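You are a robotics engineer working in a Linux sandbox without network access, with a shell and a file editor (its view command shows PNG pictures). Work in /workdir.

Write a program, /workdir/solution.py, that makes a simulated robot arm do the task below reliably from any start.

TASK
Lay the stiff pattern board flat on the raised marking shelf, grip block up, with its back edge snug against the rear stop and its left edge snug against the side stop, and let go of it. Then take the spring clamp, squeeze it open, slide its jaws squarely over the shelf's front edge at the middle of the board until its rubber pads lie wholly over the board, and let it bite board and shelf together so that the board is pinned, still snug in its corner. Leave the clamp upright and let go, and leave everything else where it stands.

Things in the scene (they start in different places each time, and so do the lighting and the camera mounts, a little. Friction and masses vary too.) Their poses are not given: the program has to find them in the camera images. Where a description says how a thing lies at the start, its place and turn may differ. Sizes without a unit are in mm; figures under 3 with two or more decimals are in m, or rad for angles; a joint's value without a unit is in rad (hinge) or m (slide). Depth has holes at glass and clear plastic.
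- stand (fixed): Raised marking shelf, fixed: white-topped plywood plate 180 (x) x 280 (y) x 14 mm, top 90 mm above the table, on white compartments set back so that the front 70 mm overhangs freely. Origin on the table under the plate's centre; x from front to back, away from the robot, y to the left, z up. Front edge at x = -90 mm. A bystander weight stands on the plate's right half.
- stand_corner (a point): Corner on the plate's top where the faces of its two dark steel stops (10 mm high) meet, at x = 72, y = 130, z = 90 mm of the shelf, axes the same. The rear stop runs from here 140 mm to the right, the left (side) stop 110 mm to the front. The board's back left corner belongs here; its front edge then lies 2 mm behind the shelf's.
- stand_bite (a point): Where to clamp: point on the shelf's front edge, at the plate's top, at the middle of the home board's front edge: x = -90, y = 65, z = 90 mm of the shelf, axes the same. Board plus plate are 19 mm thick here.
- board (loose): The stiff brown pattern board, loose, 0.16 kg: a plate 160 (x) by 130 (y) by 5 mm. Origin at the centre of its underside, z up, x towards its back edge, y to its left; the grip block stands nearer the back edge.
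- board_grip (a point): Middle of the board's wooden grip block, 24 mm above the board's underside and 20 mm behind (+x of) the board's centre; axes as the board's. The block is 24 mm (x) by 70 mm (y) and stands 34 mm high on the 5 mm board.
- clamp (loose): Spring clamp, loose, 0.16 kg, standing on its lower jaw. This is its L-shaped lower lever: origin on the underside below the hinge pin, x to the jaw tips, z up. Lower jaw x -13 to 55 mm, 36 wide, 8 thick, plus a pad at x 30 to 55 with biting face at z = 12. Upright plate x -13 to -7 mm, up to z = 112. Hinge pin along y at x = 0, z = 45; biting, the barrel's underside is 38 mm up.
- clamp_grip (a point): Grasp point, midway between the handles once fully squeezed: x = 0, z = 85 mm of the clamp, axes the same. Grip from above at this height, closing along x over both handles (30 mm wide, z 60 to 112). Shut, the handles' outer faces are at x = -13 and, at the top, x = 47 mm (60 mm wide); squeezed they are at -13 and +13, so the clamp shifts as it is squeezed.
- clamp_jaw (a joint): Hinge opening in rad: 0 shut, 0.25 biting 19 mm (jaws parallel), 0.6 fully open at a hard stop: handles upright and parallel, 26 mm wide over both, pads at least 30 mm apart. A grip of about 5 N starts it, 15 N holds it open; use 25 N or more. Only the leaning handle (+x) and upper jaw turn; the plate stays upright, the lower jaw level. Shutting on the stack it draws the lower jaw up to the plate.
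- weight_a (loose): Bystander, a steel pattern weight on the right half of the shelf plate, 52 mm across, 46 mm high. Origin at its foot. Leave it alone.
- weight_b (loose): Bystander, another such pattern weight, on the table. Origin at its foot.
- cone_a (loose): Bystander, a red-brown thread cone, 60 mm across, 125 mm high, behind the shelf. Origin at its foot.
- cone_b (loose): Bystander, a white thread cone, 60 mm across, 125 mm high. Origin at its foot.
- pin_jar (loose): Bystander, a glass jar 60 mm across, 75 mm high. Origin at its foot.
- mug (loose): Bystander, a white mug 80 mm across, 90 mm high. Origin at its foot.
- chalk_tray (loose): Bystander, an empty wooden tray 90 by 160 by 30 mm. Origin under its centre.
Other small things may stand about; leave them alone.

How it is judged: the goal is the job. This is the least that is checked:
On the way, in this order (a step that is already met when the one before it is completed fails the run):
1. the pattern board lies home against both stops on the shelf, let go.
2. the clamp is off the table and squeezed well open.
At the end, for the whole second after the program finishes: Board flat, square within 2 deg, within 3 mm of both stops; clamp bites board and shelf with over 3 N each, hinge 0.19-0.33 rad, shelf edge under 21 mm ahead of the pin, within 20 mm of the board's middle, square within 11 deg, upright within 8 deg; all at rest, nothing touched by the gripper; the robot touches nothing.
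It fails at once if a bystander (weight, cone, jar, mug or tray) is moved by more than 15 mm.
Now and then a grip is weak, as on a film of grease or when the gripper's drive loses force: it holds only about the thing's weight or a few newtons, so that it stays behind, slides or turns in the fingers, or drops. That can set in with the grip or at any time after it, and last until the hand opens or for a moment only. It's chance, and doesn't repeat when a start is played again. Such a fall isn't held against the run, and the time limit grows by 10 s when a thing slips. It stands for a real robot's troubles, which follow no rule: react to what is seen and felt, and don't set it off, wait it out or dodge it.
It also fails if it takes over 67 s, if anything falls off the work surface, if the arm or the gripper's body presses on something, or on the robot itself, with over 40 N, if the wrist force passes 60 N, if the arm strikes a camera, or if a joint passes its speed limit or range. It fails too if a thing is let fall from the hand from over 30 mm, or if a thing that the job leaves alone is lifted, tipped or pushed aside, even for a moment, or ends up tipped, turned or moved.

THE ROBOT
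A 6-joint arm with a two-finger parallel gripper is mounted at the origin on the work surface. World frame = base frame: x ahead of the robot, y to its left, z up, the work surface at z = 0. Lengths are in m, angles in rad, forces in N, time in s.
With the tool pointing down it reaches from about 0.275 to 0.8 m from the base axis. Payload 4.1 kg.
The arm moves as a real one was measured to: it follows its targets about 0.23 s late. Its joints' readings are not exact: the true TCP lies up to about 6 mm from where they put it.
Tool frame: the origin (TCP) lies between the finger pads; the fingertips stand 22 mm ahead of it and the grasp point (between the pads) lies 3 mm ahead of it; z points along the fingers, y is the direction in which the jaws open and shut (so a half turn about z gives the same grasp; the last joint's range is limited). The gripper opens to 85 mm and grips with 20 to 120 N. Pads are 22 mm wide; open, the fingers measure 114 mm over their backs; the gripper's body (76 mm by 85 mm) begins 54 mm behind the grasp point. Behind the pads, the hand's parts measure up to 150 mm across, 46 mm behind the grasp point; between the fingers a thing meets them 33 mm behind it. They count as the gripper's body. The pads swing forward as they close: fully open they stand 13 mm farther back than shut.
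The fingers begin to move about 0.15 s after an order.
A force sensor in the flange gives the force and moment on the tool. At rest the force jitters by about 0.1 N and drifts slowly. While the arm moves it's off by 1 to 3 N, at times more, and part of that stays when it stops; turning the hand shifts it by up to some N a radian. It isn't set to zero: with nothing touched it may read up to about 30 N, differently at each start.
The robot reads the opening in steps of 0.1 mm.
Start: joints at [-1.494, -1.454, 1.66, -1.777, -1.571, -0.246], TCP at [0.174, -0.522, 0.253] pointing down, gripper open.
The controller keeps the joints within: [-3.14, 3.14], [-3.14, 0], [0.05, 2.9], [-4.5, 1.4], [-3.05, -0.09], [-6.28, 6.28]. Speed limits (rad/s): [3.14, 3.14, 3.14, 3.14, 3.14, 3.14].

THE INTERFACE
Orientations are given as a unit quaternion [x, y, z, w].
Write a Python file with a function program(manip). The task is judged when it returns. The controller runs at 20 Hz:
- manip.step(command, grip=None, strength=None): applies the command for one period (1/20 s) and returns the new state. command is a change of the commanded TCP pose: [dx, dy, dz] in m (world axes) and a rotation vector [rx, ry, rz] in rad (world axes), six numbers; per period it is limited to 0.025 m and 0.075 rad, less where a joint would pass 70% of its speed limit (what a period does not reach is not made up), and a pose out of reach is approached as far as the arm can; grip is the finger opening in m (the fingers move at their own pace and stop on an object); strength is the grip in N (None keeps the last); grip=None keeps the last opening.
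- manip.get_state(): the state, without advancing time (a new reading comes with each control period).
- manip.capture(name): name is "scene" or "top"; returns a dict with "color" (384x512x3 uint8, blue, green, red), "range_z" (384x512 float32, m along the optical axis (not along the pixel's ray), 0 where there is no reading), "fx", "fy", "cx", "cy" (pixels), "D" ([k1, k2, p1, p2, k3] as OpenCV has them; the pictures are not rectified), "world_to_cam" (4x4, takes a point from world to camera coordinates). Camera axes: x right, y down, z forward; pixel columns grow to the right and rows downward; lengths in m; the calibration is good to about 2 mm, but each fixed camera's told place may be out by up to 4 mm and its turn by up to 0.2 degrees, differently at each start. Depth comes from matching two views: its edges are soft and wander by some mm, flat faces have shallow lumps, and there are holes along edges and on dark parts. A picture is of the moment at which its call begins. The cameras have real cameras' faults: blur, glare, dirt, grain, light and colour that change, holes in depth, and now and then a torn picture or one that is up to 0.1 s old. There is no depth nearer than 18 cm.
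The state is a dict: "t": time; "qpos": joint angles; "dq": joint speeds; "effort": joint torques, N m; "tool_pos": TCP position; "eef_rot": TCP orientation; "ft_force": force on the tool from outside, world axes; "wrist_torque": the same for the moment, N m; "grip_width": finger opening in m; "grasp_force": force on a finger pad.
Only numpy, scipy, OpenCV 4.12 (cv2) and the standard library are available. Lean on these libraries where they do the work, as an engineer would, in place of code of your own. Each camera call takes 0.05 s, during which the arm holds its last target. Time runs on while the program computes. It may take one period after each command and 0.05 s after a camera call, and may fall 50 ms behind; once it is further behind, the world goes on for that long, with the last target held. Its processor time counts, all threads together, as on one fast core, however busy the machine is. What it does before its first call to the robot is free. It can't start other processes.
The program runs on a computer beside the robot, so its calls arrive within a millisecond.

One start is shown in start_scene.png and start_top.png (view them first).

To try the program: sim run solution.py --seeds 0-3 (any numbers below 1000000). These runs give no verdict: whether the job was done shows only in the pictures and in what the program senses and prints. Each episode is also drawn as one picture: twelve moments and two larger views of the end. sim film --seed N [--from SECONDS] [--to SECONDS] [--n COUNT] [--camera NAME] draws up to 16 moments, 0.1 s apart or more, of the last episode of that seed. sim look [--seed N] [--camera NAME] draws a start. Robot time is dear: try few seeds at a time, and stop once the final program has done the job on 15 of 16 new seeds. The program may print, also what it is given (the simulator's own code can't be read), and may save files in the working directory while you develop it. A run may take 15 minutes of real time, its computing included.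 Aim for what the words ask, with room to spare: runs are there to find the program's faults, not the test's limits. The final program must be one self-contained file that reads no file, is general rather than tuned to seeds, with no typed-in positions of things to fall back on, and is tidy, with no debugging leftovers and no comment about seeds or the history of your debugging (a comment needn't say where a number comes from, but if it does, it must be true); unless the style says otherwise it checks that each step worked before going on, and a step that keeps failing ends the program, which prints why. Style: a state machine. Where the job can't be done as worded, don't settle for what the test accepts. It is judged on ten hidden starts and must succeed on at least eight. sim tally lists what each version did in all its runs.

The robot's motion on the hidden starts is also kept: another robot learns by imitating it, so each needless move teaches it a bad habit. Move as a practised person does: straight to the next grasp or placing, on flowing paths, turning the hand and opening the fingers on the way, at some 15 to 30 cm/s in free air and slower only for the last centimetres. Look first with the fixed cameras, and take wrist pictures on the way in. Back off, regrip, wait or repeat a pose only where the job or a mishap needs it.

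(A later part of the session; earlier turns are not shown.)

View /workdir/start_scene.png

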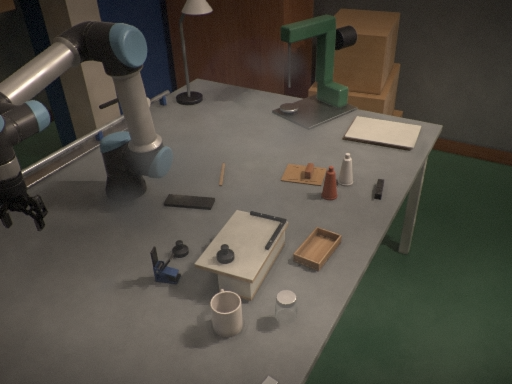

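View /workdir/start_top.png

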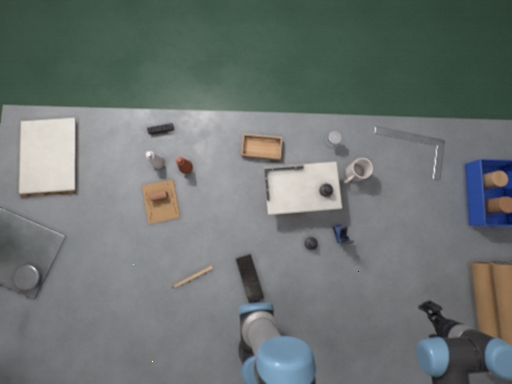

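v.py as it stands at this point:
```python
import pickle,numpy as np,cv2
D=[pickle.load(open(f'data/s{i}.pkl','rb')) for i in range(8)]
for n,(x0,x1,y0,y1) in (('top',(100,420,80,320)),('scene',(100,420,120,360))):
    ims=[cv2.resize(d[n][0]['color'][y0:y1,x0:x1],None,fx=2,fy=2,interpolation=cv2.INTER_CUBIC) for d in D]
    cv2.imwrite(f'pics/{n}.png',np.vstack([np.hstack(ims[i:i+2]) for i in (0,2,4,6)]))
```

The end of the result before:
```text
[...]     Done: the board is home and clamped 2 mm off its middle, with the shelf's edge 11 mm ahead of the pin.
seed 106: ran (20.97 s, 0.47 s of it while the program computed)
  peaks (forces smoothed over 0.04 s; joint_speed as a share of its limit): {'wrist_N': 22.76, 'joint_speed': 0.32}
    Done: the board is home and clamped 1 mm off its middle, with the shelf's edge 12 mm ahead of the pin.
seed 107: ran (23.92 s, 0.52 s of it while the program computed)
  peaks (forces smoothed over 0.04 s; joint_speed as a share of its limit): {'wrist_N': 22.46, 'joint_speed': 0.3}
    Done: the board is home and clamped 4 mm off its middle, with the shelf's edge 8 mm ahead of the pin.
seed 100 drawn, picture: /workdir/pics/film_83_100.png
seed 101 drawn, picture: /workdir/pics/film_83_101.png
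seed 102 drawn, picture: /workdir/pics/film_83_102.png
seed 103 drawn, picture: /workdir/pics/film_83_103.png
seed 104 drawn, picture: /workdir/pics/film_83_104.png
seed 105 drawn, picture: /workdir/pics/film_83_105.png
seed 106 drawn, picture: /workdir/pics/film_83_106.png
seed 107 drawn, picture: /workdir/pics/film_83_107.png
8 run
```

```bash
cd /workdir; sim run solution.py --seeds 108-115 | grep -v "printed:"; cat solution.py | sed -n '385,936p'
```

View /workdir/pics/film_83_100.png

```text
seed 108: ran (23.79 s, 0.54 s of it while the program computed)
  peaks (forces smoothed over 0.04 s; joint_speed as a share of its limit): {'wrist_N': 19.3, 'joint_speed': 0.32}
    Done: the board is home and clamped 1 mm off its middle, with the shelf's edge 9 mm ahead of the pin.
seed 109: ran (25.87 s, 0.78 s of it while the program computed)
  peaks (forces smoothed over 0.04 s; joint_speed as a share of its limit): {'wrist_N': 27.08, 'joint_speed': 0.28}
    3.9 s, lay_board: the board slipped out of the fingers
    Done: the board is home and clamped 1 mm off its middle, with the shelf's edge 12 mm ahead of the pin.
seed 110: ran (20.42 s, 0.47 s of it while the program computed)
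  peaks (forces smoothed over 0.04 s; joint_speed as a share of its limit): {'wrist_N': 18.54, 'joint_speed': 0.39}
    Done: the board is home and clamped 2 mm off its middle, with the shelf's edge 10 mm ahead of the pin.
seed 111: ran (21.21 s, 0.46 s of it while the program computed)
  peaks (forces smoothed over 0.04 s; joint_speed as a share of its limit): {'wrist_N': 27.08, 'joint_speed': 0.2}
    Done: the board is home and clamped 1 mm off its middle, with the shelf's edge 11 mm ahead of the pin.
seed 112: ran (20.22 s, 0.42 s of it while the program computed)
  peaks (forces smoothed over 0.04 s; joint_speed as a share of its limit): {'wrist_N': 25.48, 'joint_speed': 0.34}
    Done: the board is home and clamped 1 mm off its middle, with the shelf's edge 12 mm ahead of the pin.
seed 113: ran (22.07 s, 0.47 s of it while the program computed)
  peaks (forces smoothed over 0.04 s; joint_speed as a share of its limit): {'wrist_N': 17.27, 'joint_speed': 0.36}
    Done: the board is home and clamped 0 mm off its middle, with the shelf's edge 9 mm ahead of the pin.
seed 114: ran (21.19 s, 0.44 s of it while the program computed)
  peaks (forces smoothed over 0.04 s; joint_speed as a share of its limit): {'wrist_N': 25.22, 'joint_speed': 0.4}
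    Done: the board is home and clamped 8 mm off its middle, with the shelf's edge 10 mm ahead of the pin.
seed 115: ran (24.09 s, 0.44 s of it while the program computed)
  peaks (forces smoothed over 0.04 s; joint_speed as a share of its limit): {'wrist_N': 16.91, 'joint_speed': 0.26}
    Done: the board is home and clamped 1 mm off its middle, with the shelf's edge 9 mm ahead of the pin.
seed 108 drawn, picture: /workdir/pics/film_91_108.png
seed 109 drawn, picture: /workdir/pics/film_91_109.png
seed 110 drawn, picture: /workdir/pics/film_91_110.png
seed 111 drawn, picture: /workdir/pics/film_91_111.png
seed 112 drawn, picture: /workdir/pics/film_91_112.png
seed 113 drawn, picture: /workdir/pics/film_91_113.png
seed 114 drawn, picture: /workdir/pics/film_91_114.png
seed 115 drawn, picture: /workdir/pics/film_91_115.png
8 run
    """How far the clamp's blue parts are from an expected pose, given the doubt along each of its axes."""
    corners = expected.place(parts)
    middle = corners.mean((0, 1))
    score, shift = Silhouette(scene, middle, blueness).match(corners)
    rates = scene.rates(middle, expected.along(*np.eye(3))) * doubt
    offset = doubt * np.linalg.lstsq(np.vstack([rates, 0.4 * np.eye(3)]), np.append(shift, np.zeros(3)))[0]
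    return offset if score > 0.45 else None


def find_biting_clamp(scene, shelf):
    """Where the clamp's pin is on the shelf (x, y), if the clamp sits on the front edge."""
    x, y = BITE[0] - 0.02, BITE[1]
    expected = Pose(*shelf.point(x, y, CLAMP_BITING_Z), shelf.yaw)
    offset = clamp_offset(scene, expected, BITING_CLAMP_BLUE, np.array([0.02, 0.01, 0.001]))
    return None if offset is None else offset[:2] + (x, y)


# ---------------------------------------------------------------- moving

PERIOD = 0.05
FAST = 0.28                         # m/s in free air
ACCELERATION = 0.7
TURN_RATE = 0.9
FEEL_SPEED = 0.012                  # slow enough to stop at a hard contact, for all the arm's lag
Waypoint = namedtuple("Waypoint", "point speed", defaults=[FAST])


def plan_path(start, waypoints, turn, end_speed):
    """Per period, the position along a path with rounded corners and the share of the turn made."""
    corners = np.array([start] + [w.point for w in waypoints])
    legs = np.diff(corners, axis=0)
    lengths = np.maximum(np.linalg.norm(legs, axis=1), 1e-6)
    points, caps = [corners[0]], [FAST]
    share = np.linspace(0, 1, 25)[1:, None]
    for i, waypoint in enumerate(waypoints):
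        corner = corners[i + 1]
        cut = min(0.06, lengths[i] / 2, lengths[i + 1] / 2) if i + 1 < len(legs) else 0.0
        entry = corner - legs[i] / lengths[i] * cut
        points.extend(points[-1] + share * (entry - points[-1]))
        caps.extend([waypoint.speed] * len(share))
        if cut:
            leave = corner + legs[i + 1] / lengths[i + 1] * cut
            bend = np.linalg.norm((leave - corner) - (corner - entry)) / cut
            points.extend((1 - share) ** 2 * entry + 2 * share * (1 - share) * corner + share ** 2 * leave)
            limit = np.sqrt(2 * ACCELERATION * cut / max(bend, 1e-3))
            caps.extend(np.minimum(np.repeat([waypoint.speed, waypoints[i + 1].speed], len(share) // 2), limit))
    points, speeds = np.array(points), np.array(caps)
    gaps = np.maximum(np.linalg.norm(np.diff(points, axis=0), axis=1), 1e-9)
    distance = np.append(0, np.cumsum(gaps))
    first, last = (lengths[0] / 2, lengths[-1]) if len(legs) > 2 else (0.0, 0.0)
    turned = np.clip((distance - first) / max(distance[-1] - first - last, 1e-6), 0, 1)
    turned = turned * turned * (3 - 2 * turned)
    speeds[1:] = np.minimum(speeds[1:], TURN_RATE * gaps / np.maximum(turn * np.diff(turned), 1e-12))
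    speeds[0], speeds[-1] = 0.0, end_speed
    for i, gap in enumerate(gaps):
        speeds[i + 1] = min(speeds[i + 1], np.sqrt(speeds[i] ** 2 + 2 * ACCELERATION * gap))
    for i, gap in reversed(list(enumerate(gaps))):
        speeds[i] = min(speeds[i], np.sqrt(speeds[i + 1] ** 2 + 2 * ACCELERATION * gap))
    times = np.append(0, np.cumsum(2 * gaps / (speeds[1:] + speeds[:-1])))
    ticks = np.linspace(0, times[-1], int(times[-1] / PERIOD) + 2)[1:]
    return np.column_stack([np.interp(ticks, times, c) for c in points.T]), np.interp(ticks, times, turned)


class Arm:
    """The robot with its hand pointing down. yaw is the heading along which the fingers close."""

    def __init__(self, manip):
        self.manip = manip
        self.state = manip.get_state()
        self.target = self.position.copy()
        closing = Rotation.from_quat(self.state["eef_rot"]).apply([0, 1, 0])
        self.yaw = np.arctan2(closing[1], closing[0])
        self.opening = self.width
        self.strength = None
        self.forces = deque([self.state["ft_force"]], maxlen=4)
        self.zero = self.state["ft_force"]

    @property
    def position(self):
        return self.state["tool_pos"]

    @property
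    def width(self):
        return self.state["grip_width"]

    @property
    def pinch(self):
        return self.state["grasp_force"]

    @property
    def force(self):
        """Force on the tool since the last tare."""
        return self.state["ft_force"] - self.zero

    def tare(self):
        self.zero = np.mean(self.forces, axis=0)

    def bumped(self, direction):
        """Whether something has just resisted along direction. Slow drifts of the force are tared away."""
        if -self.force @ direction > 7.0:
            return True
        self.tare()
        return False

    def heading_for(self, yaw):
        """The nearer of the two headings that close the fingers along yaw."""
        return self.yaw + wrap(yaw - self.yaw, np.pi)

    def step(self, target=None, yaw=None):
        target = self.target if target is None else np.array(target)
        yaw = self.yaw if yaw is None else yaw
        command = np.append(target - self.target, [0.0, 0.0, yaw - self.yaw])
        self.state = self.manip.step(command, self.opening, self.strength)
        self.target, self.yaw = target, yaw
        self.forces.append(self.state["ft_force"])

    def wait(self, done, seconds):
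        """Hold the target until done() is true; False if the time runs out."""
        for _ in range(round(seconds / PERIOD)):
            if done():
                return True
            self.step()
        return done()

    def settle(self, within=0.002):
        self.wait(lambda: np.linalg.norm(self.position - self.target) < within, 0.8)

    def release(self, opening, clear):
        """Open the fingers, and wait until they are at least this far apart."""
        self.opening = opening
        self.wait(lambda: self.width > clear, 1.0)

    def move(self, waypoints, yaw=None, end_speed=0.0, stop=lambda: False):
        """Follow a path, turning on the way; False if stop() ended it early."""
        start_yaw, turn = self.yaw, 0.0 if yaw is None else yaw - self.yaw
        for point, turned in zip(*plan_path(self.target, waypoints, abs(turn), end_speed)):
            self.step(point, start_yaw + turn * turned)
            if stop():
                return False
        return True

    def recoil(self, direction, distance=0.0):
        """Stop at a contact met along direction, taking back the lead that the target has on the arm."""
        back = (self.target - self.position) @ direction + distance
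        steps = int(abs(back) / 0.02) + 1
        for _ in range(steps):
            self.step(self.target - direction * back / steps)

    def feel(self, direction, distance, speed=FEEL_SPEED, threshold=3.0):
        """Creep along direction; the position at which something resists, or None."""
        steps = round(distance / speed / PERIOD)
        for i in range(steps + 6):
            self.step(self.target + direction * speed * PERIOD * (i < steps))
            if -self.force @ direction > threshold:
                contact = self.position.copy()
                self.recoil(direction, 0.001)
                return contact
        return None


# ---------------------------------------------------------------- the job

TRAVEL_Z = 0.195                    # TCP height at which the fingers and a held board clear everything
RIM_CLEARANCE = 0.015               # of a thing that is lifted past the shelf's plate
FULL_OPENING = 0.085
BOARD_GRIP_Z = 0.034                # TCP above the board's underside
BOARD_OPENING = 0.060
BOARD_STRENGTH = 22.0               # light, so that the block gives in the fingers at a knock
STOP_MARGIN = 0.011                 # the board is set down this far from each stop
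CLAMP_GRIP = (0.017, 0.0, 0.086)    # TCP on the shut clamp, midway between its handles
CLAMP_HANG = 0.110                  # TCP above the clamp's underside once squeezed: it sinks as it opens
PINCH_STRENGTH = 20.0
SQUEEZE_STRENGTH = 45.0
SQUEEZE_STEP = 0.004                # closing of the fingers per period
SHUT_WIDTH = 0.060                  # over the handles
SQUEEZED_WIDTH = 0.026
JAW_LENGTH = 0.057
JAW_GAP = 0.004                     # between the lower pad and the plate as the jaws slide on
EDGE_CLEAR = JAW_LENGTH + 0.016     # shelf edge ahead of the pin before the jaws slide on
EDGE_HOME = 0.008                   # and after
MAX_FAILURES = 3


class Mishap(Exception):
    """A step did not work. It says why, and names the state to go on with."""

    def __init__(self, reason, remedy):
        super().__init__(reason)
        self.remedy = remedy


def at_height(point, z):
    return np.array([point[0], point[1], z])


class Job:
    """The state machine. Each state is a method that returns the next one, or raises a Mishap.

    survey > grasp_board > lay_board > seat_board > reach_clamp > pinch_clamp > carry_clamp
    > aim_clamp > slide_clamp > bite > inspect. A mishap leads through withdraw back to survey.
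    """

    def __init__(self, manip):
        self.manip = manip
        self.arm = Arm(manip)
        self.failures = Counter()
        self.shifts = {"top": (0.0, 0.0), "scene": (0.0, 0.0)}
        self.shelf = self.board = self.clamp = None
        self.board_home = False
        self.seatings = 0           # how often both stops have been felt
        self.clamp_offered = False  # whether the clamp has been brought to the shelf
        self.pin = None             # where on the shelf a biting clamp was seen
        self.reading_error = 0.0    # the arm's reading less the cameras', along the shelf's x
        self.hang = CLAMP_HANG

    def run(self):
        state = self.survey
        while state:
            try:
                state = state()
            except Mishap as mishap:
                name = state.__name__
                self.failures[name] += 1
                print(f"{self.arm.state['t']:.1f} s, {name}: {mishap}")
                if self.failures[name] >= MAX_FAILURES:
                    print(f"Giving up: {name} has failed {MAX_FAILURES} times.")
                    return
                state = mishap.remedy
        ahead, aside = 1000 * (BITE - self.pin)
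        print(f"Done: the board is home and clamped {abs(aside):.0f} mm off its middle, "
              f"with the shelf's edge {ahead:.0f} mm ahead of the pin.")

    # ---- helpers

    def look(self, name):
        return View([self.manip.capture(name) for _ in range(3)], self.shifts[name])

    def holds_board(self):
        return abs(self.arm.width - BLOCK_WIDTH) < 0.005

    def holds_clamp(self):
        return self.arm.width > SQUEEZED_WIDTH - 0.006

    def holds_clamp_open(self):
        return self.holds_clamp() and self.arm.width < SQUEEZED_WIDTH + 0.003

    def jaws_at(self, edge_ahead):
        """The TCP position that has the shelf's edge between the open jaws, this far ahead of the pin."""
        return self.shelf.point(BITE[0] - edge_ahead + self.reading_error, BITE[1],
                                CLAMP_BITING_Z - JAW_GAP + self.hang)

    def reach(self, grip, yaw, opening, slow_for):
        """Swing the open hand over to a grasp and down on to it, more slowly for the last stretch."""
        arm = self.arm
        arm.opening = opening
        path = [Waypoint(at_height(grip, max(TRAVEL_Z, grip[2] + slow_for + 0.01))),
                Waypoint(grip + slow_for * UP), Waypoint(grip, 0.1)]
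        if arm.target[2] < TRAVEL_Z - 0.01:
            path.insert(0, Waypoint(at_height(arm.target, TRAVEL_Z)))
        arm.tare()
        if not arm.move(path, arm.heading_for(yaw), stop=lambda: arm.bumped(-UP)):
            arm.recoil(-UP, 0.01)
            raise Mishap("the fingers came down on something", self.withdraw)

    def squeeze(self):
        """Order the fingers one period's worth further shut."""
        self.arm.opening = max(self.arm.opening - SQUEEZE_STEP, 0.0)

    def ease_apart(self, width, shift):
        """Let the handles spread to a width while the hand shifts, so that the upright one stays put."""
        arm = self.arm
        start = arm.target.copy()
        for share in np.linspace(0, 1, round((width - SQUEEZED_WIDTH) / 0.003))[1:]:
            arm.opening = SQUEEZED_WIDTH + (width - SQUEEZED_WIDTH) * share
            arm.step(start + shift * share)

    def round_the_shelf(self, beside, z):
        """The way, if one is needed, between a place beside the shelf and the space before it."""
        x, y, _ = self.shelf.local(beside)
        front = BITE[0] - EDGE_CLEAR
        side = y if abs(y) < SHELF_SIZE[1] / 2 else np.sign(y) * (SHELF_SIZE[1] / 2 + 0.07)
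        return [Waypoint(self.shelf.point(front - 0.025, side, z))] if x > front else []

    def way_up(self, thing, corners, z):
        """The lift of a held thing to TCP height z, drawing it out first if it is under or by the shelf's rim."""
        start = self.arm.target
        sides = np.array([(1, 0), (-1, 0), (0, 1), (0, -1)])
        spread = self.shelf.local(thing.place(corners))[:, :2] @ sides.T
        gaps = spread.min(0) - np.abs(sides) @ SHELF_SIZE / 2
        if thing.z > SHELF_UNDERSIDE or gaps.max() > RIM_CLEARANCE:
            return [Waypoint(at_height(start, z))]
        out = start + self.shelf.along(*sides[gaps.argmax()] * (RIM_CLEARANCE - gaps.max()), 0.025)
        return [Waypoint(out), Waypoint(at_height(out, z))]

    # ---- looking

    def survey(self):
        """Find the things, and take the job up where it stands."""
        top, scene = self.look("top"), self.look("scene")
        if self.shelf is None:
            self.shelf = find_shelf(top, scene)
            if self.shelf is None:
                raise Mishap("the shelf is not seen", self.survey)
            self.shifts = {"top": top.shift, "scene": scene.shift}
        self.board_home = self.board is not None and self.sees_board_home(top)
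        self.pin = find_biting_clamp(scene, self.shelf) if self.clamp_offered else None
        if self.pin is not None:
            return None if self.board_home and self.clamp_is_home() else self.retake_clamp
        self.clamp = find_clamp(top, scene)
        if self.clamp is None:
            raise Mishap("no clamp is seen standing within reach", self.survey)
        if self.board_home:
            return self.reach_clamp
        board = find_board(top, scene)
        if board is None:
            raise Mishap("no board is seen lying within reach", self.survey)
        self.board = board
        return self.grasp_board

    def sees_board_home(self, top):
        """Glare can bias the picture, so it is given more slack once the board has been felt home twice."""
        return board_is_home(top, self.shelf, 0.005 if self.seatings > 1 else 0.0025)

    def clamp_is_home(self):
        return BITE[0] - self.pin[0] < 0.018 and abs(self.pin[1] - BITE[1]) < 0.015

    def withdraw(self):
        """Open the hand, and take it up and out of the cameras' way."""
        arm = self.arm
        arm.release(FULL_OPENING, min(arm.width + 0.02, 0.08) if arm.pinch > 0.5 else 0.0)
        above = at_height(arm.target, max(arm.target[2] + 0.01, TRAVEL_Z + 0.04))
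        radius = np.hypot(*above[:2])
        inward = at_height(above * max(radius - 0.2, REACH[0] + 0.025) / radius, above[2])
        arm.move([Waypoint(above), Waypoint(inward)])
        arm.settle(0.02)
        return self.survey

    # ---- the board

    def grasp_board(self):
        """Take the grip block across its narrow side, which centres and squares the board in the hand."""
        arm = self.arm
        arm.strength = BOARD_STRENGTH
        self.reach(self.board.point(BLOCK_X, 0.0, BOARD_GRIP_Z), self.board.yaw, BOARD_OPENING, 0.02)
        arm.settle(0.010)
        arm.opening = 0.0
        for _ in range(16):         # the hand gives way if the fingertips scrape the board
            arm.step(arm.target + 0.003 * UP * (arm.force[2] > 8.0))
            if arm.pinch > 10.0 and self.holds_board():
                return self.lay_board
        raise Mishap("the fingers did not take hold of the grip block", self.withdraw)

    def lay_board(self):
        """Carry the board over and lower it on to the shelf, a little short of both stops."""
        arm, shelf = self.arm, self.shelf
        margin = STOP_MARGIN + 0.004 * self.failures["seat_board"]
        down = shelf.point(BOARD_HOME[0] + BLOCK_X - margin, BOARD_HOME[1] - margin, SHELF_TOP + BOARD_GRIP_Z)
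        path = [*self.way_up(self.board, BOARD_PLATE, TRAVEL_Z), Waypoint(at_height(down, TRAVEL_Z)),
                Waypoint(down + 0.028 * UP), Waypoint(down + 0.005 * UP, 0.06)]

        def lost_or_landed():
            if np.hypot(*(arm.target - down)[:2]) > 0.002:
                arm.tare()
            return not self.holds_board() or arm.bumped(-UP)

        arrived = arm.move(path, arm.yaw + wrap(shelf.yaw - self.board.yaw), FEEL_SPEED, lost_or_landed)
        if not self.holds_board():
            raise Mishap("the board slipped out of the fingers", self.withdraw)
        if not arrived:
            arm.recoil(-UP, 0.003)
            arm.settle(0.001)
        contact = arm.feel(-UP, arm.target[2] - down[2] + 0.008)
        if contact is not None and contact[2] > down[2] + 0.003:    # it hangs askew: press it flat
            contact = arm.feel(-UP, arm.target[2] - down[2] + 0.008, threshold=14.0)
        if contact is None or not self.holds_board():
            raise Mishap("the board was not felt to land on the shelf", self.withdraw)
        return self.seat_board

    def seat_board(self):
        """Slide the board cornerwise until each stop has resisted it, and let go."""
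        arm, shelf = self.arm, self.shelf
        axes = shelf.along(*np.eye(3))[:2]
        corner = np.array([BOARD_HOME[0] + BLOCK_X, BOARD_HOME[1]])
        free = np.array([True, True])
        while free.any():
            arm.step(arm.target + axes[free].sum(0) * FEEL_SPEED * PERIOD)
            beyond = shelf.local(arm.position)[:2] - corner
            push = -axes @ arm.force
            rubbing = 0.7 * np.maximum(push[::-1], arm.force[2])
            met = free & (push > np.maximum(4.0, rubbing))
            if met.any():
                arm.recoil(axes[met].sum(0) / np.sqrt(met.sum()), 0.0003)
                self.reading_error = beyond[0] if met[0] else self.reading_error
                free &= ~met
            elif beyond[free].max() > 0.016 or np.linalg.norm(arm.force) > 42.0:
                arm.recoil(axes.sum(0) / np.sqrt(2), 0.001)
                raise Mishap("the board did not come up against both stops", self.withdraw)
        self.seatings += 1
        arm.release(BOARD_OPENING, BLOCK_WIDTH + 0.004)
        return self.reach_clamp

    # ---- the clamp

    def reach_clamp(self):
        """Go to the clamp. With the arm out of the way, see that the board has stayed in its corner."""
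        grip = self.clamp.point(*CLAMP_GRIP) + self.shelf.along(self.reading_error / 2, 0.0)
        self.reach(grip, self.clamp.yaw, FULL_OPENING, 0.045)
        self.board_home = self.board_home or self.sees_board_home(self.look("top"))
        if not self.board_home:
            raise Mishap("the board is not in its corner", self.withdraw)
        return self.pinch_clamp

    def pinch_clamp(self):
        """Bring the pads up to the handles. On the table the clamp jams on its toe: it opens only in the air."""
        arm = self.arm
        arm.settle(0.008)
        arm.strength = PINCH_STRENGTH
        self.hang = CLAMP_HANG
        for _ in range(30):
            self.squeeze()
            arm.step()
            if arm.width < SHUT_WIDTH + SQUEEZE_STEP:
                return self.carry_clamp
        raise Mishap("the fingers did not close on the handles", self.withdraw)

    def carry_clamp(self):
        """Lift the clamp, squeezing it open, and bring it round to face the shelf's front edge."""
        arm, shelf = self.arm, self.shelf
        aim = self.jaws_at(EDGE_CLEAR)
        z = aim[2] + 0.012
        side = np.clip(shelf.local(arm.target)[1] - BITE[1], -0.04, 0.04)
        path = [*self.way_up(self.clamp, SHUT_CLAMP.reshape(-1, 3), z), *self.round_the_shelf(arm.target, z),
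                Waypoint(at_height(aim, z) + shelf.along(-0.005, side)), Waypoint(aim)]
        start_time, start_z = arm.state["t"], arm.target[2]

        def lost_or_shut():
            self.squeeze()
            if arm.position[2] > start_z + 0.015:
                arm.strength = SQUEEZE_STRENGTH
            return not (self.holds_clamp_open() if arm.state["t"] > start_time + 1.0 else self.holds_clamp())

        if not arm.move(path, arm.yaw + wrap(shelf.yaw - self.clamp.yaw), stop=lost_or_shut):
            raise Mishap("the clamp has shut or slipped out of the fingers", self.put_clamp_back)
        return self.aim_clamp

    def aim_clamp(self):
        """See whether the clamp has slid in the fingers, and allow for it."""
        arm, shelf = self.arm, self.shelf
        arm.settle(0.004)
        scene = self.look("scene")
        arm.step()
        expected = Pose(*(arm.position - shelf.along(self.reading_error, 0.0, self.hang)), shelf.yaw)
        offset = clamp_offset(scene, expected, OPEN_CLAMP_BLUE, np.array([0.0015, 0.003, 0.015]))
        if offset is None or not self.holds_clamp_open():
            raise Mishap("the clamp does not hang open and upright", self.put_clamp_back)
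        if not -0.004 < offset[2] < 0.007:      # less is within the picture's error
            self.hang -= offset[2]
        return self.slide_clamp

    def slide_clamp(self):
        """Slide the open jaws over board and shelf, slowest while their tips pass the edge."""
        arm = self.arm
        self.clamp_offered = True
        path = [Waypoint(self.jaws_at(JAW_LENGTH + 0.006), 0.05), Waypoint(self.jaws_at(JAW_LENGTH - 0.010), 0.02),
                Waypoint(self.jaws_at(EDGE_HOME), 0.045)]
        arm.tare()
        if not arm.move(path, stop=lambda: np.linalg.norm(arm.force) > 6.0 or not self.holds_clamp()):
            arm.recoil(self.shelf.along(1.0, 0.0), 0.002)
            arm.settle(0.001)
            edge_ahead = BITE[0] + self.reading_error - self.shelf.local(arm.position)[0]
            far_enough = 0.028 if self.holds_clamp_open() else 0.045    # shut jaws would drag the board off
            if edge_ahead > far_enough or not self.holds_clamp():
                raise Mishap("the jaws did not slide on", self.put_clamp_back)
        return self.bite

    def bite(self):
        """Raise the lower pad to the plate and let the jaws shut."""
        arm = self.arm
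        if self.holds_clamp_open():
            arm.feel(UP, 2 * JAW_GAP, speed=0.008, threshold=2.5)
        self.ease_apart(0.052, self.shelf.along(0.010, 0.0, -0.002))
        arm.release(FULL_OPENING, 0.066)
        return self.inspect

    def inspect(self):
        """Lift the hand off the handles and see that the job is done."""
        arm, shelf = self.arm, self.shelf
        arm.move([Waypoint(arm.target + 0.06 * UP), Waypoint(arm.target + shelf.along(-0.05, 0.0, 0.08))])
        self.pin = find_biting_clamp(self.look("scene"), shelf)
        if self.pin is None or not self.clamp_is_home():
            raise Mishap("the clamp is not seen biting in its place", self.withdraw)
        if not self.sees_board_home(self.look("top")):
            raise Mishap("the board is not seen in its corner", self.withdraw)
        return None

    # ---- remedies with the clamp

    def put_clamp_back(self):
        """If the clamp is still in the fingers, stand it where it came from, to be gripped afresh."""
        arm, shelf = self.arm, self.shelf
        arm.settle(0.01)
        if not self.holds_clamp():
            return self.withdraw
        arm.strength = PINCH_STRENGTH
        down = self.clamp.point(0.0, 0.0, self.hang + 0.022)
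        z = max(arm.target[2], down[2])
        x, y, _ = shelf.local(arm.target)
        path = [Waypoint(at_height(down, z)), Waypoint(down, 0.1)]
        if abs(y) < SHELF_SIZE[1] / 2 + 0.04:
            clear = shelf.point(min(x, BITE[0] - EDGE_CLEAR - 0.02), y, z)
            path = [Waypoint(clear, 0.06), *self.round_the_shelf(down, z), *path]
        heading = arm.heading_for(self.clamp.yaw)
        if arm.move(path, heading, FEEL_SPEED, lambda: not self.holds_clamp()):
            arm.settle(0.004)
            arm.tare()
            arm.feel(-UP, 0.05)
            if self.holds_clamp_open():
                self.ease_apart(SHUT_WIDTH, self.clamp.along(CLAMP_GRIP[0], 0.0, -0.004))
        return self.withdraw

    def retake_clamp(self):
        """Squeeze open a clamp that bites in the wrong place, or on a board that has shifted."""
        arm, shelf = self.arm, self.shelf
        pin = shelf.point(self.pin[0] + self.reading_error, self.pin[1], CLAMP_BITING_Z + CLAMP_GRIP[2] + 0.01)
        arm.strength = PINCH_STRENGTH
        self.reach(pin + shelf.along(0.011, 0.0), shelf.yaw, FULL_OPENING, 0.035)
        arm.settle()
        arm.tare()
        for _ in range(50):         # the hand gives way upwards, as the clamp sinks in the fingers
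            self.squeeze()
            shift = np.clip((arm.opening - SQUEEZED_WIDTH) / 2, 0.0, 0.011)
            rise = np.clip(arm.force[2] * 0.0002, -0.001, 0.001)
            arm.step(at_height(pin + shelf.along(shift, 0.0), arm.target[2] + rise))
            if self.holds_clamp_open():
                break
        arm.opening, arm.strength = 0.0, SQUEEZE_STRENGTH
        arm.wait(lambda: arm.pinch > 30.0, 0.5)
        contact = arm.feel(UP, 0.02, speed=0.008, threshold=3.0) if self.holds_clamp_open() else None
        if contact is None:
            raise Mishap("the biting clamp did not open in the fingers", self.withdraw)
        self.hang = contact[2] - CLAMP_BITING_Z
        arm.move([Waypoint(at_height(arm.target, contact[2] - JAW_GAP), 0.03)])
        if not self.board_home:
            return self.put_clamp_back
        arm.settle(0.001)
        arm.tare()
        arm.move([Waypoint(self.jaws_at(EDGE_HOME), 0.03)], stop=lambda: np.linalg.norm(arm.force) > 6.0)
        return self.bite


def program(manip):
    Job(manip).run()
```

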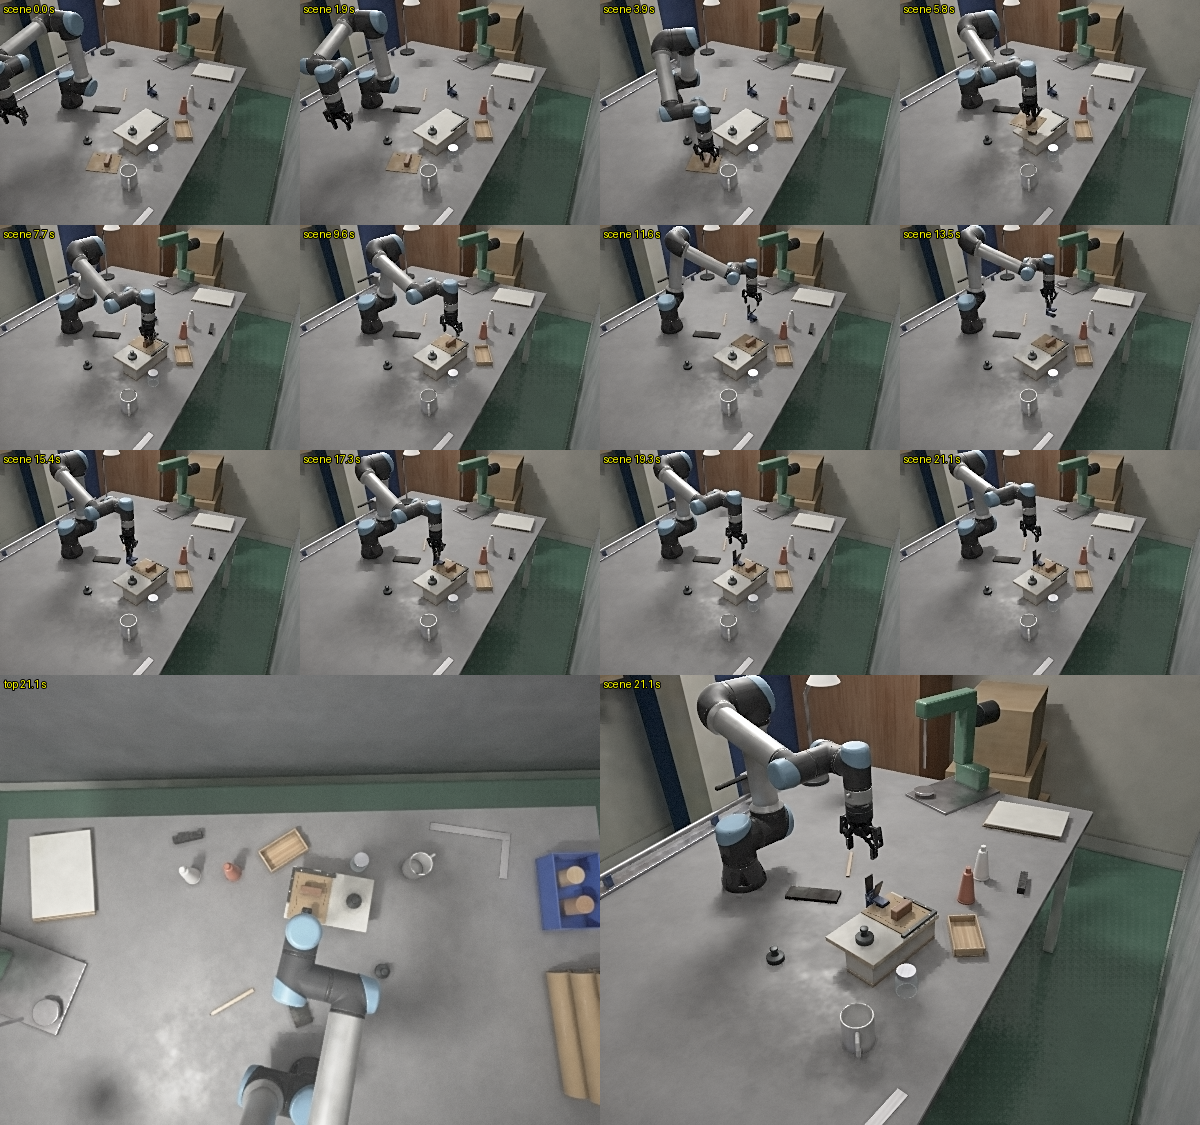

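```bash
cd /workdir; python3 - <<'E'
import cv2,glob,numpy as np
E=[];D=[]
for s in range(100,116):
    im=cv2.imread(glob.glob(f'pics/film_*_{s}.png')[0])
    e=im[675:,600:][170:330,200:400]
    E.append(cv2.putText(cv2.resize(np.uint8((e/255)**.75*255),None,fx=2.3,fy=2.3,interpolation=cv2.INTER_CUBIC),str(s),(3,20),0,.7,(0,0,255),2))
    a,b=im[:225,:300],im[450:675,900:]
    g=lambda x:cv2.cvtColor(x,6)[60:220,50:250]
    D.append(cv2.resize(np.dstack([g(a),g(a),g(b)]),None,fx=2.3,fy=2.3,interpolation=cv2.INTER_CUBIC))
for n,T in (('z',E),('z2',D)): cv2.imwrite(f'pics/{n}.png',np.vstack([np.hstack(T[i:i+4]) for i in range(0,16,4)]))
E
sim tally | tail -30; grep -n "print\|seed\|open(" solution.py
```

View /workdir/pics/z.png

View /workdir/pics/z2.png

```text
versions 1-5: 14 runs
version 6, dev.py: 2 runs, on seeds 3,6; peak wrist force 31 N, highest fall 0 mm, largest shift of a thing to be left alone 0 mm
version 7, dev.py: 8 runs, on seeds 0-2,4-8; peak wrist force 22 N, highest fall 0 mm, largest shift of a thing to be left alone 0 mm
version 8, dev.py: 1 runs, on seeds 9; peak wrist force 24 N, highest fall 0 mm, largest shift of a thing to be left alone 0 mm
version 9, dev.py: 1 runs, on seeds 10; peak wrist force 26 N, highest fall 4 mm, largest shift of a thing to be left alone 0 mm
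version 10, dev.py: 1 runs, on seeds 11; peak wrist force 0 N, highest fall 0 mm, largest shift of a thing to be left alone 0 mm
version 11, dev.py: 1 runs, on seeds 12; peak wrist force 29 N, highest fall 5 mm, largest shift of a thing to be left alone 0 mm
version 12, cap.py: 40 runs, on seeds 9-48; peak wrist force 0 N, highest fall 0 mm, largest shift of a thing to be left alone 0 mm
version 13, dev.py: 4 runs, on seeds 15,23,32,34; peak wrist force 31 N, highest fall 0 mm, largest shift of a thing to be left alone 0 mm
version 14, dev.py: 1 runs, on seeds 11; peak wrist force 49 N, highest fall 0 mm, largest shift of a thing to be left alone 0 mm
version 15, dev.py: 1 runs, on seeds 11; peak wrist force 36 N, highest fall 0 mm, largest shift of a thing to be left alone 0 mm
version 16, dev.py: 1 runs, on seeds 15; peak wrist force 26 N, highest fall 0 mm, largest shift of a thing to be left alone 0 mm
version 17, solution.py as it stands: 16 runs, on seeds 100-115; peak wrist force 28 N, highest fall 0 mm, largest shift of a thing to be left alone 0 mm
608:                print(f"{self.arm.state['t']:.1f} s, {name}: {mishap}")
610:                    print(f"Giving up: {name} has failed {MAX_FAILURES} times.")
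614:        print(f"Done: the board is home and clamped {abs(aside):.0f} mm off its middle, "
628:    def holds_clamp_open(self):
824:            return not (self.holds_clamp_open() if arm.state["t"] > start_time + 1.0 else self.holds_clamp())
838:        if offset is None or not self.holds_clamp_open():
855:            far_enough = 0.028 if self.holds_clamp_open() else 0.045    # shut jaws would drag the board off
863:        if self.holds_clamp_open():
901:            if self.holds_clamp_open():
918:            if self.holds_clamp_open():
922:        contact = arm.feel(UP, 0.02, speed=0.008, threshold=3.0) if self.holds_clamp_open() else None
```

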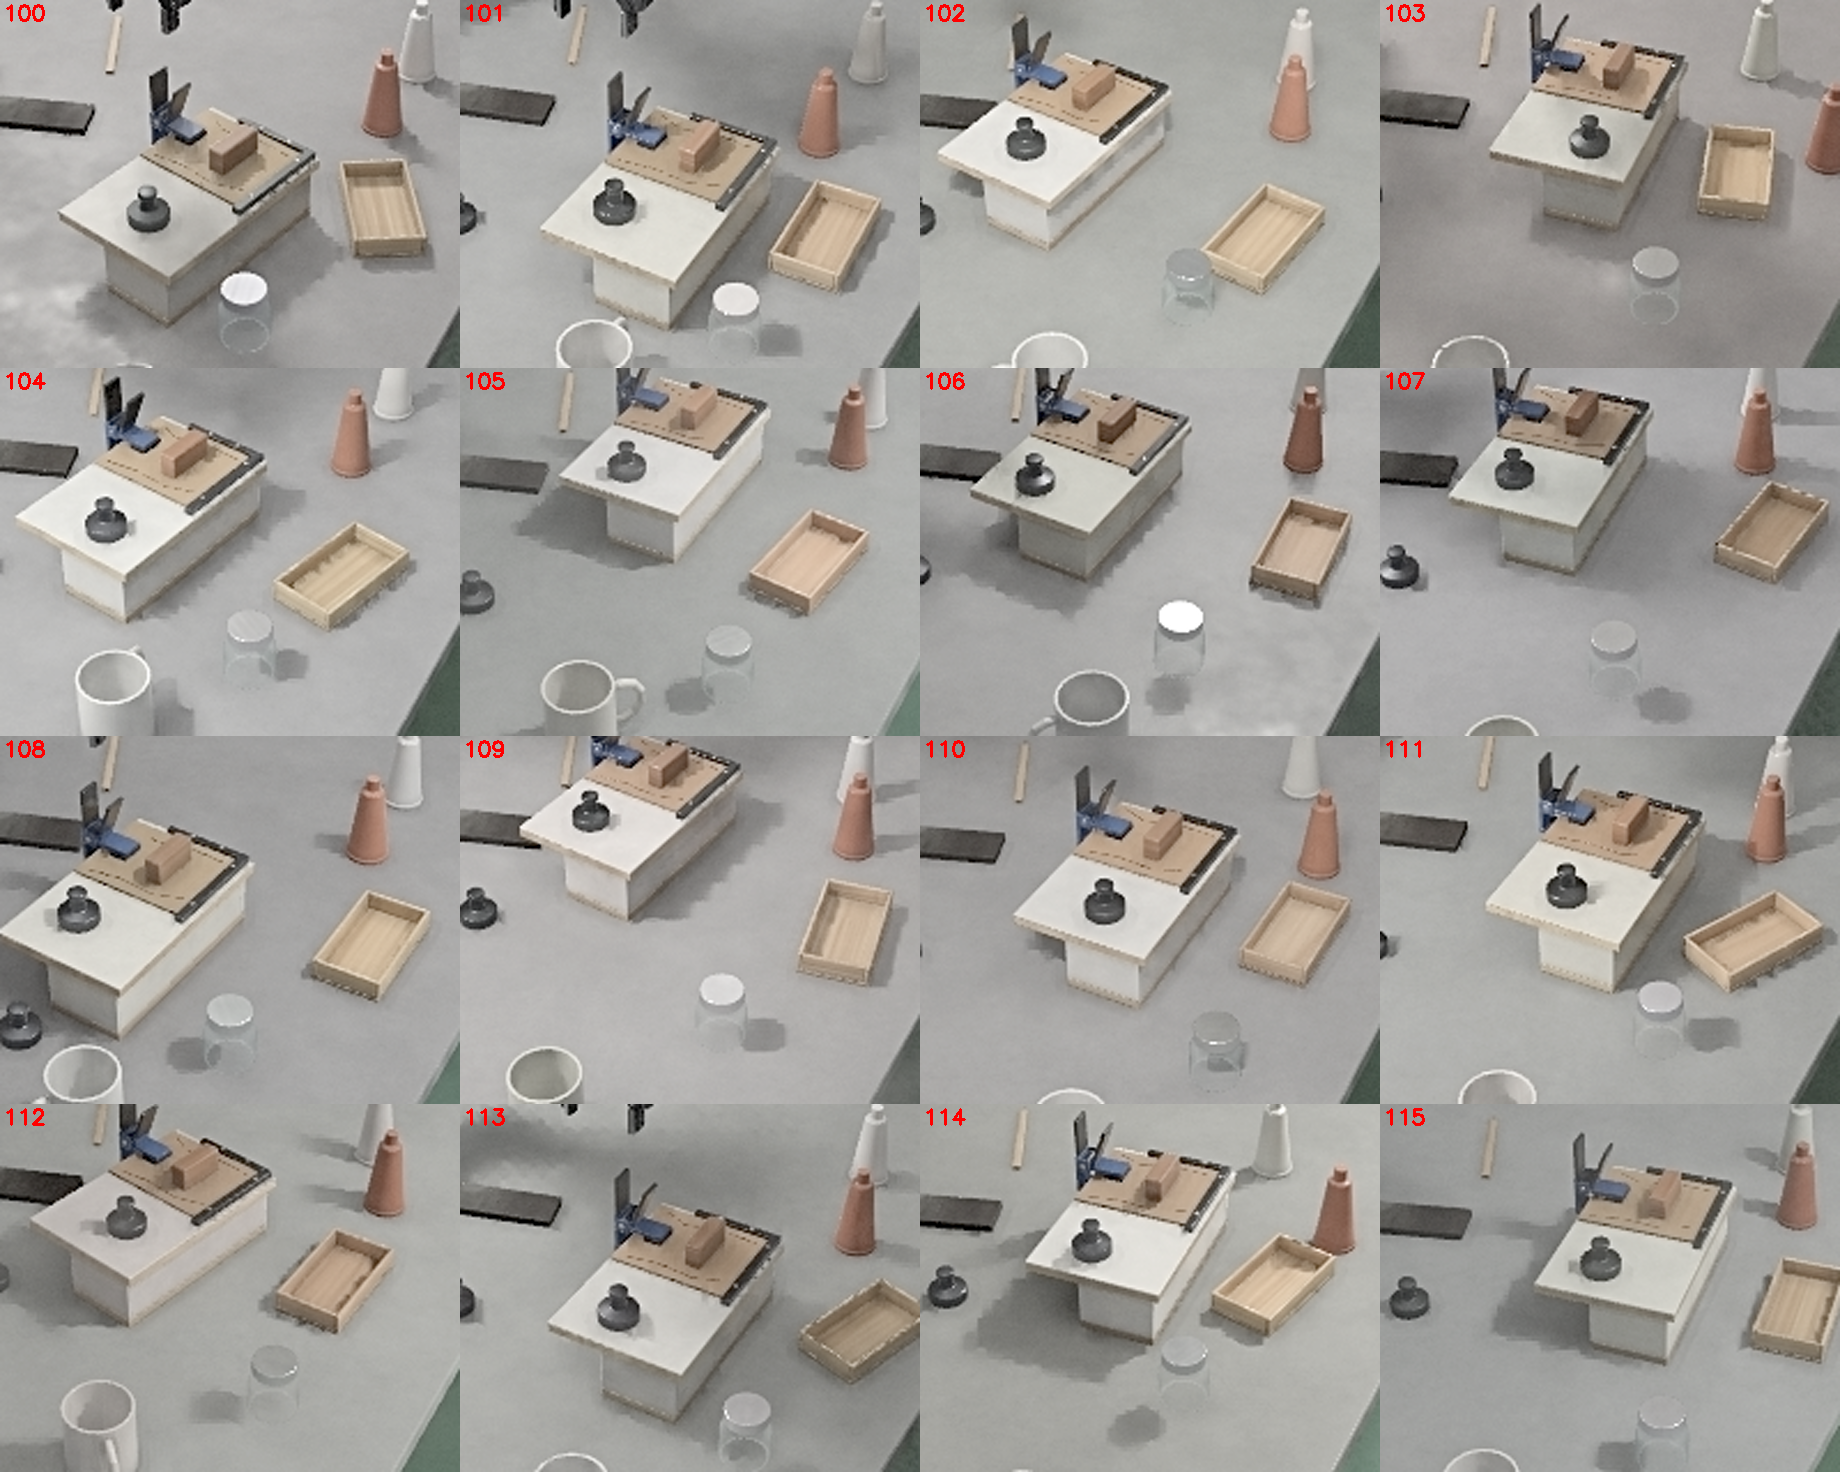

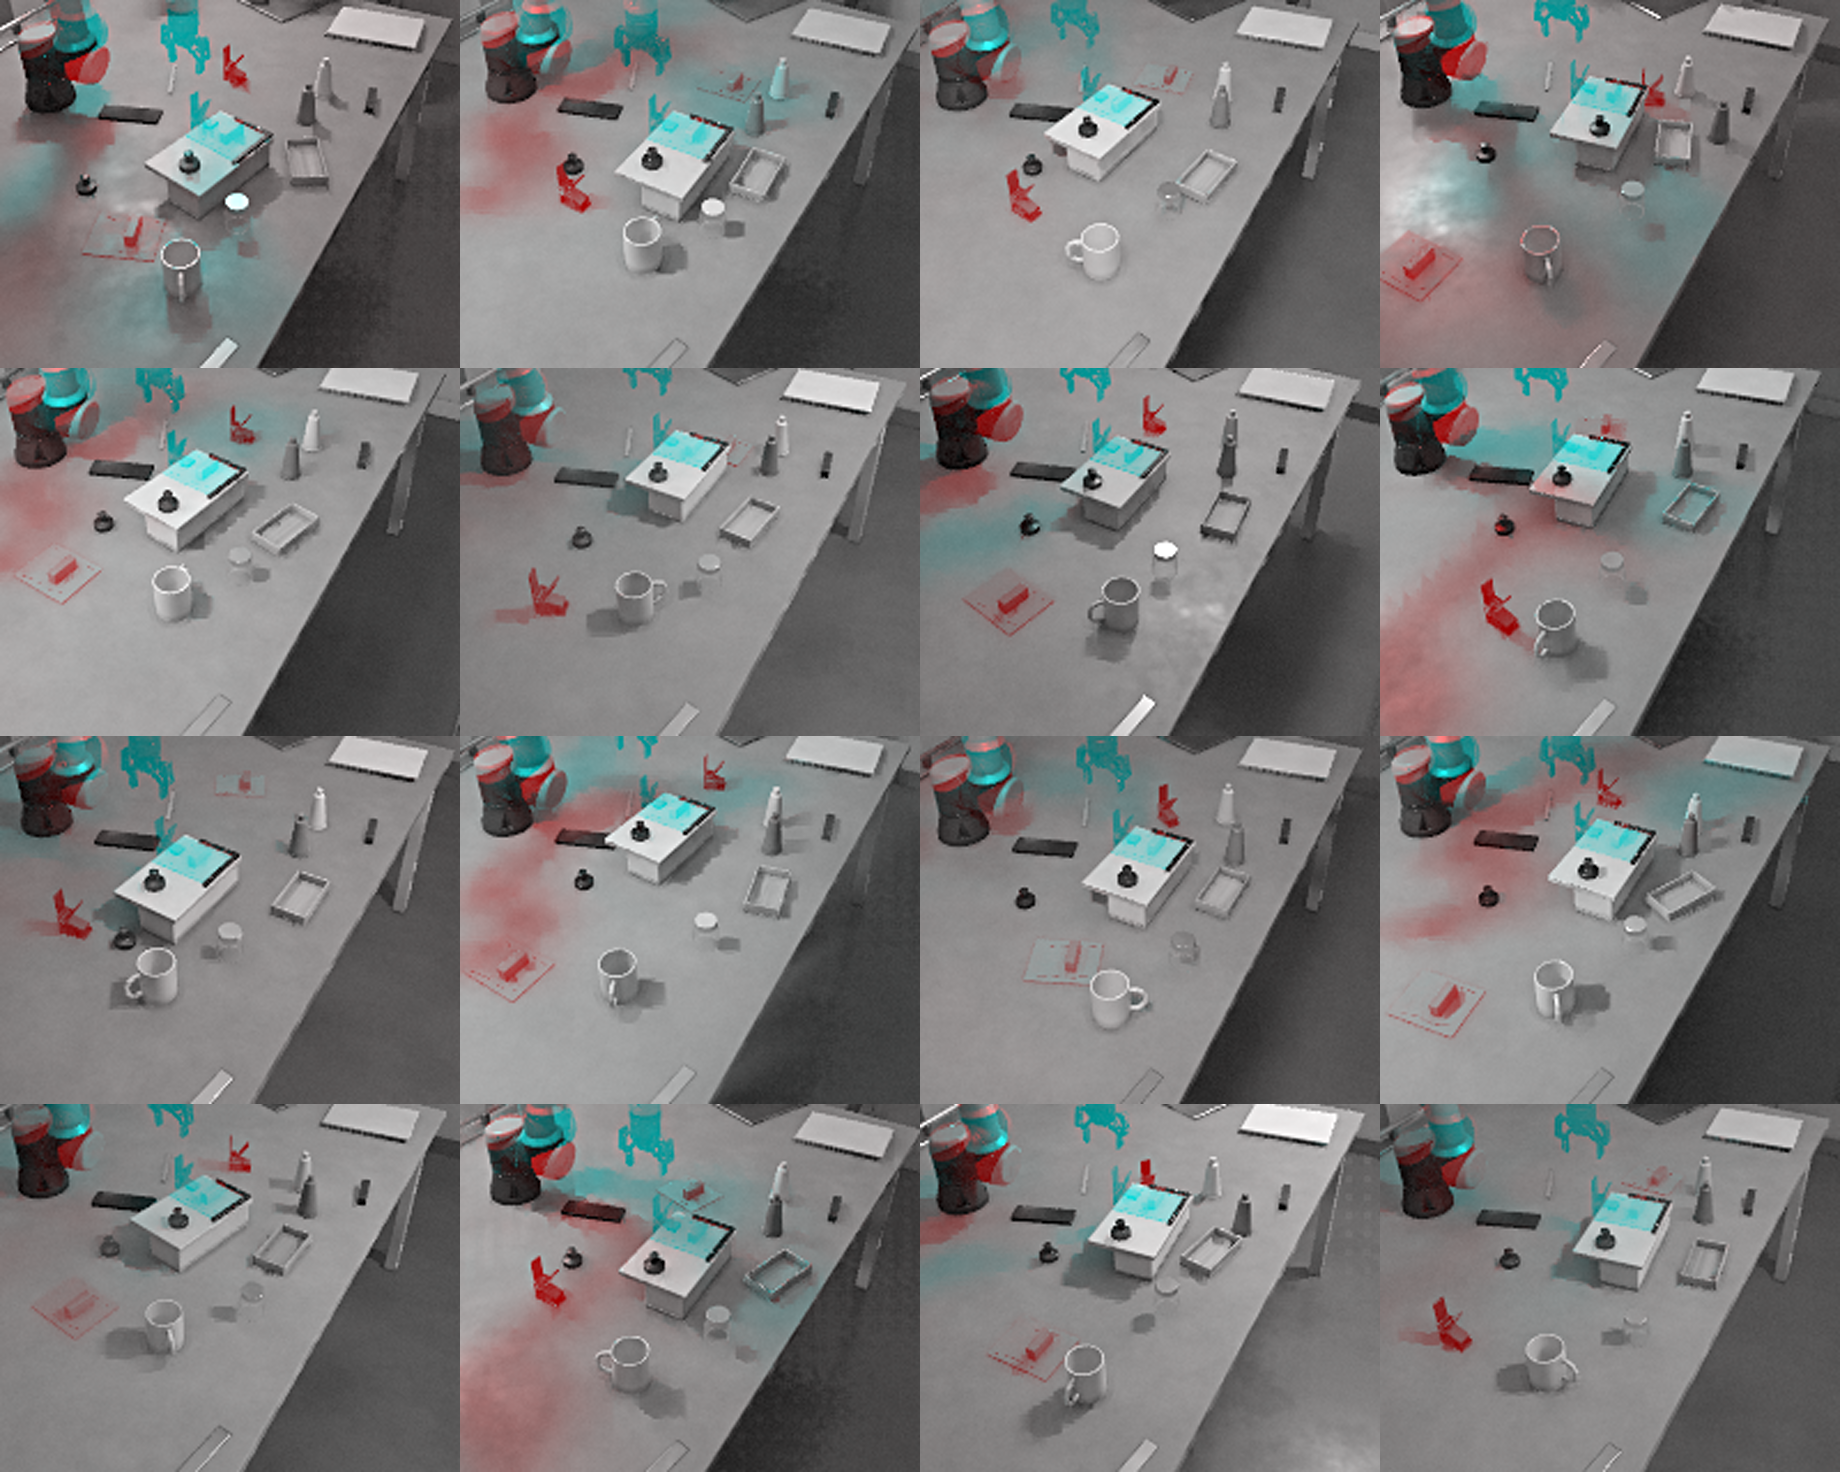

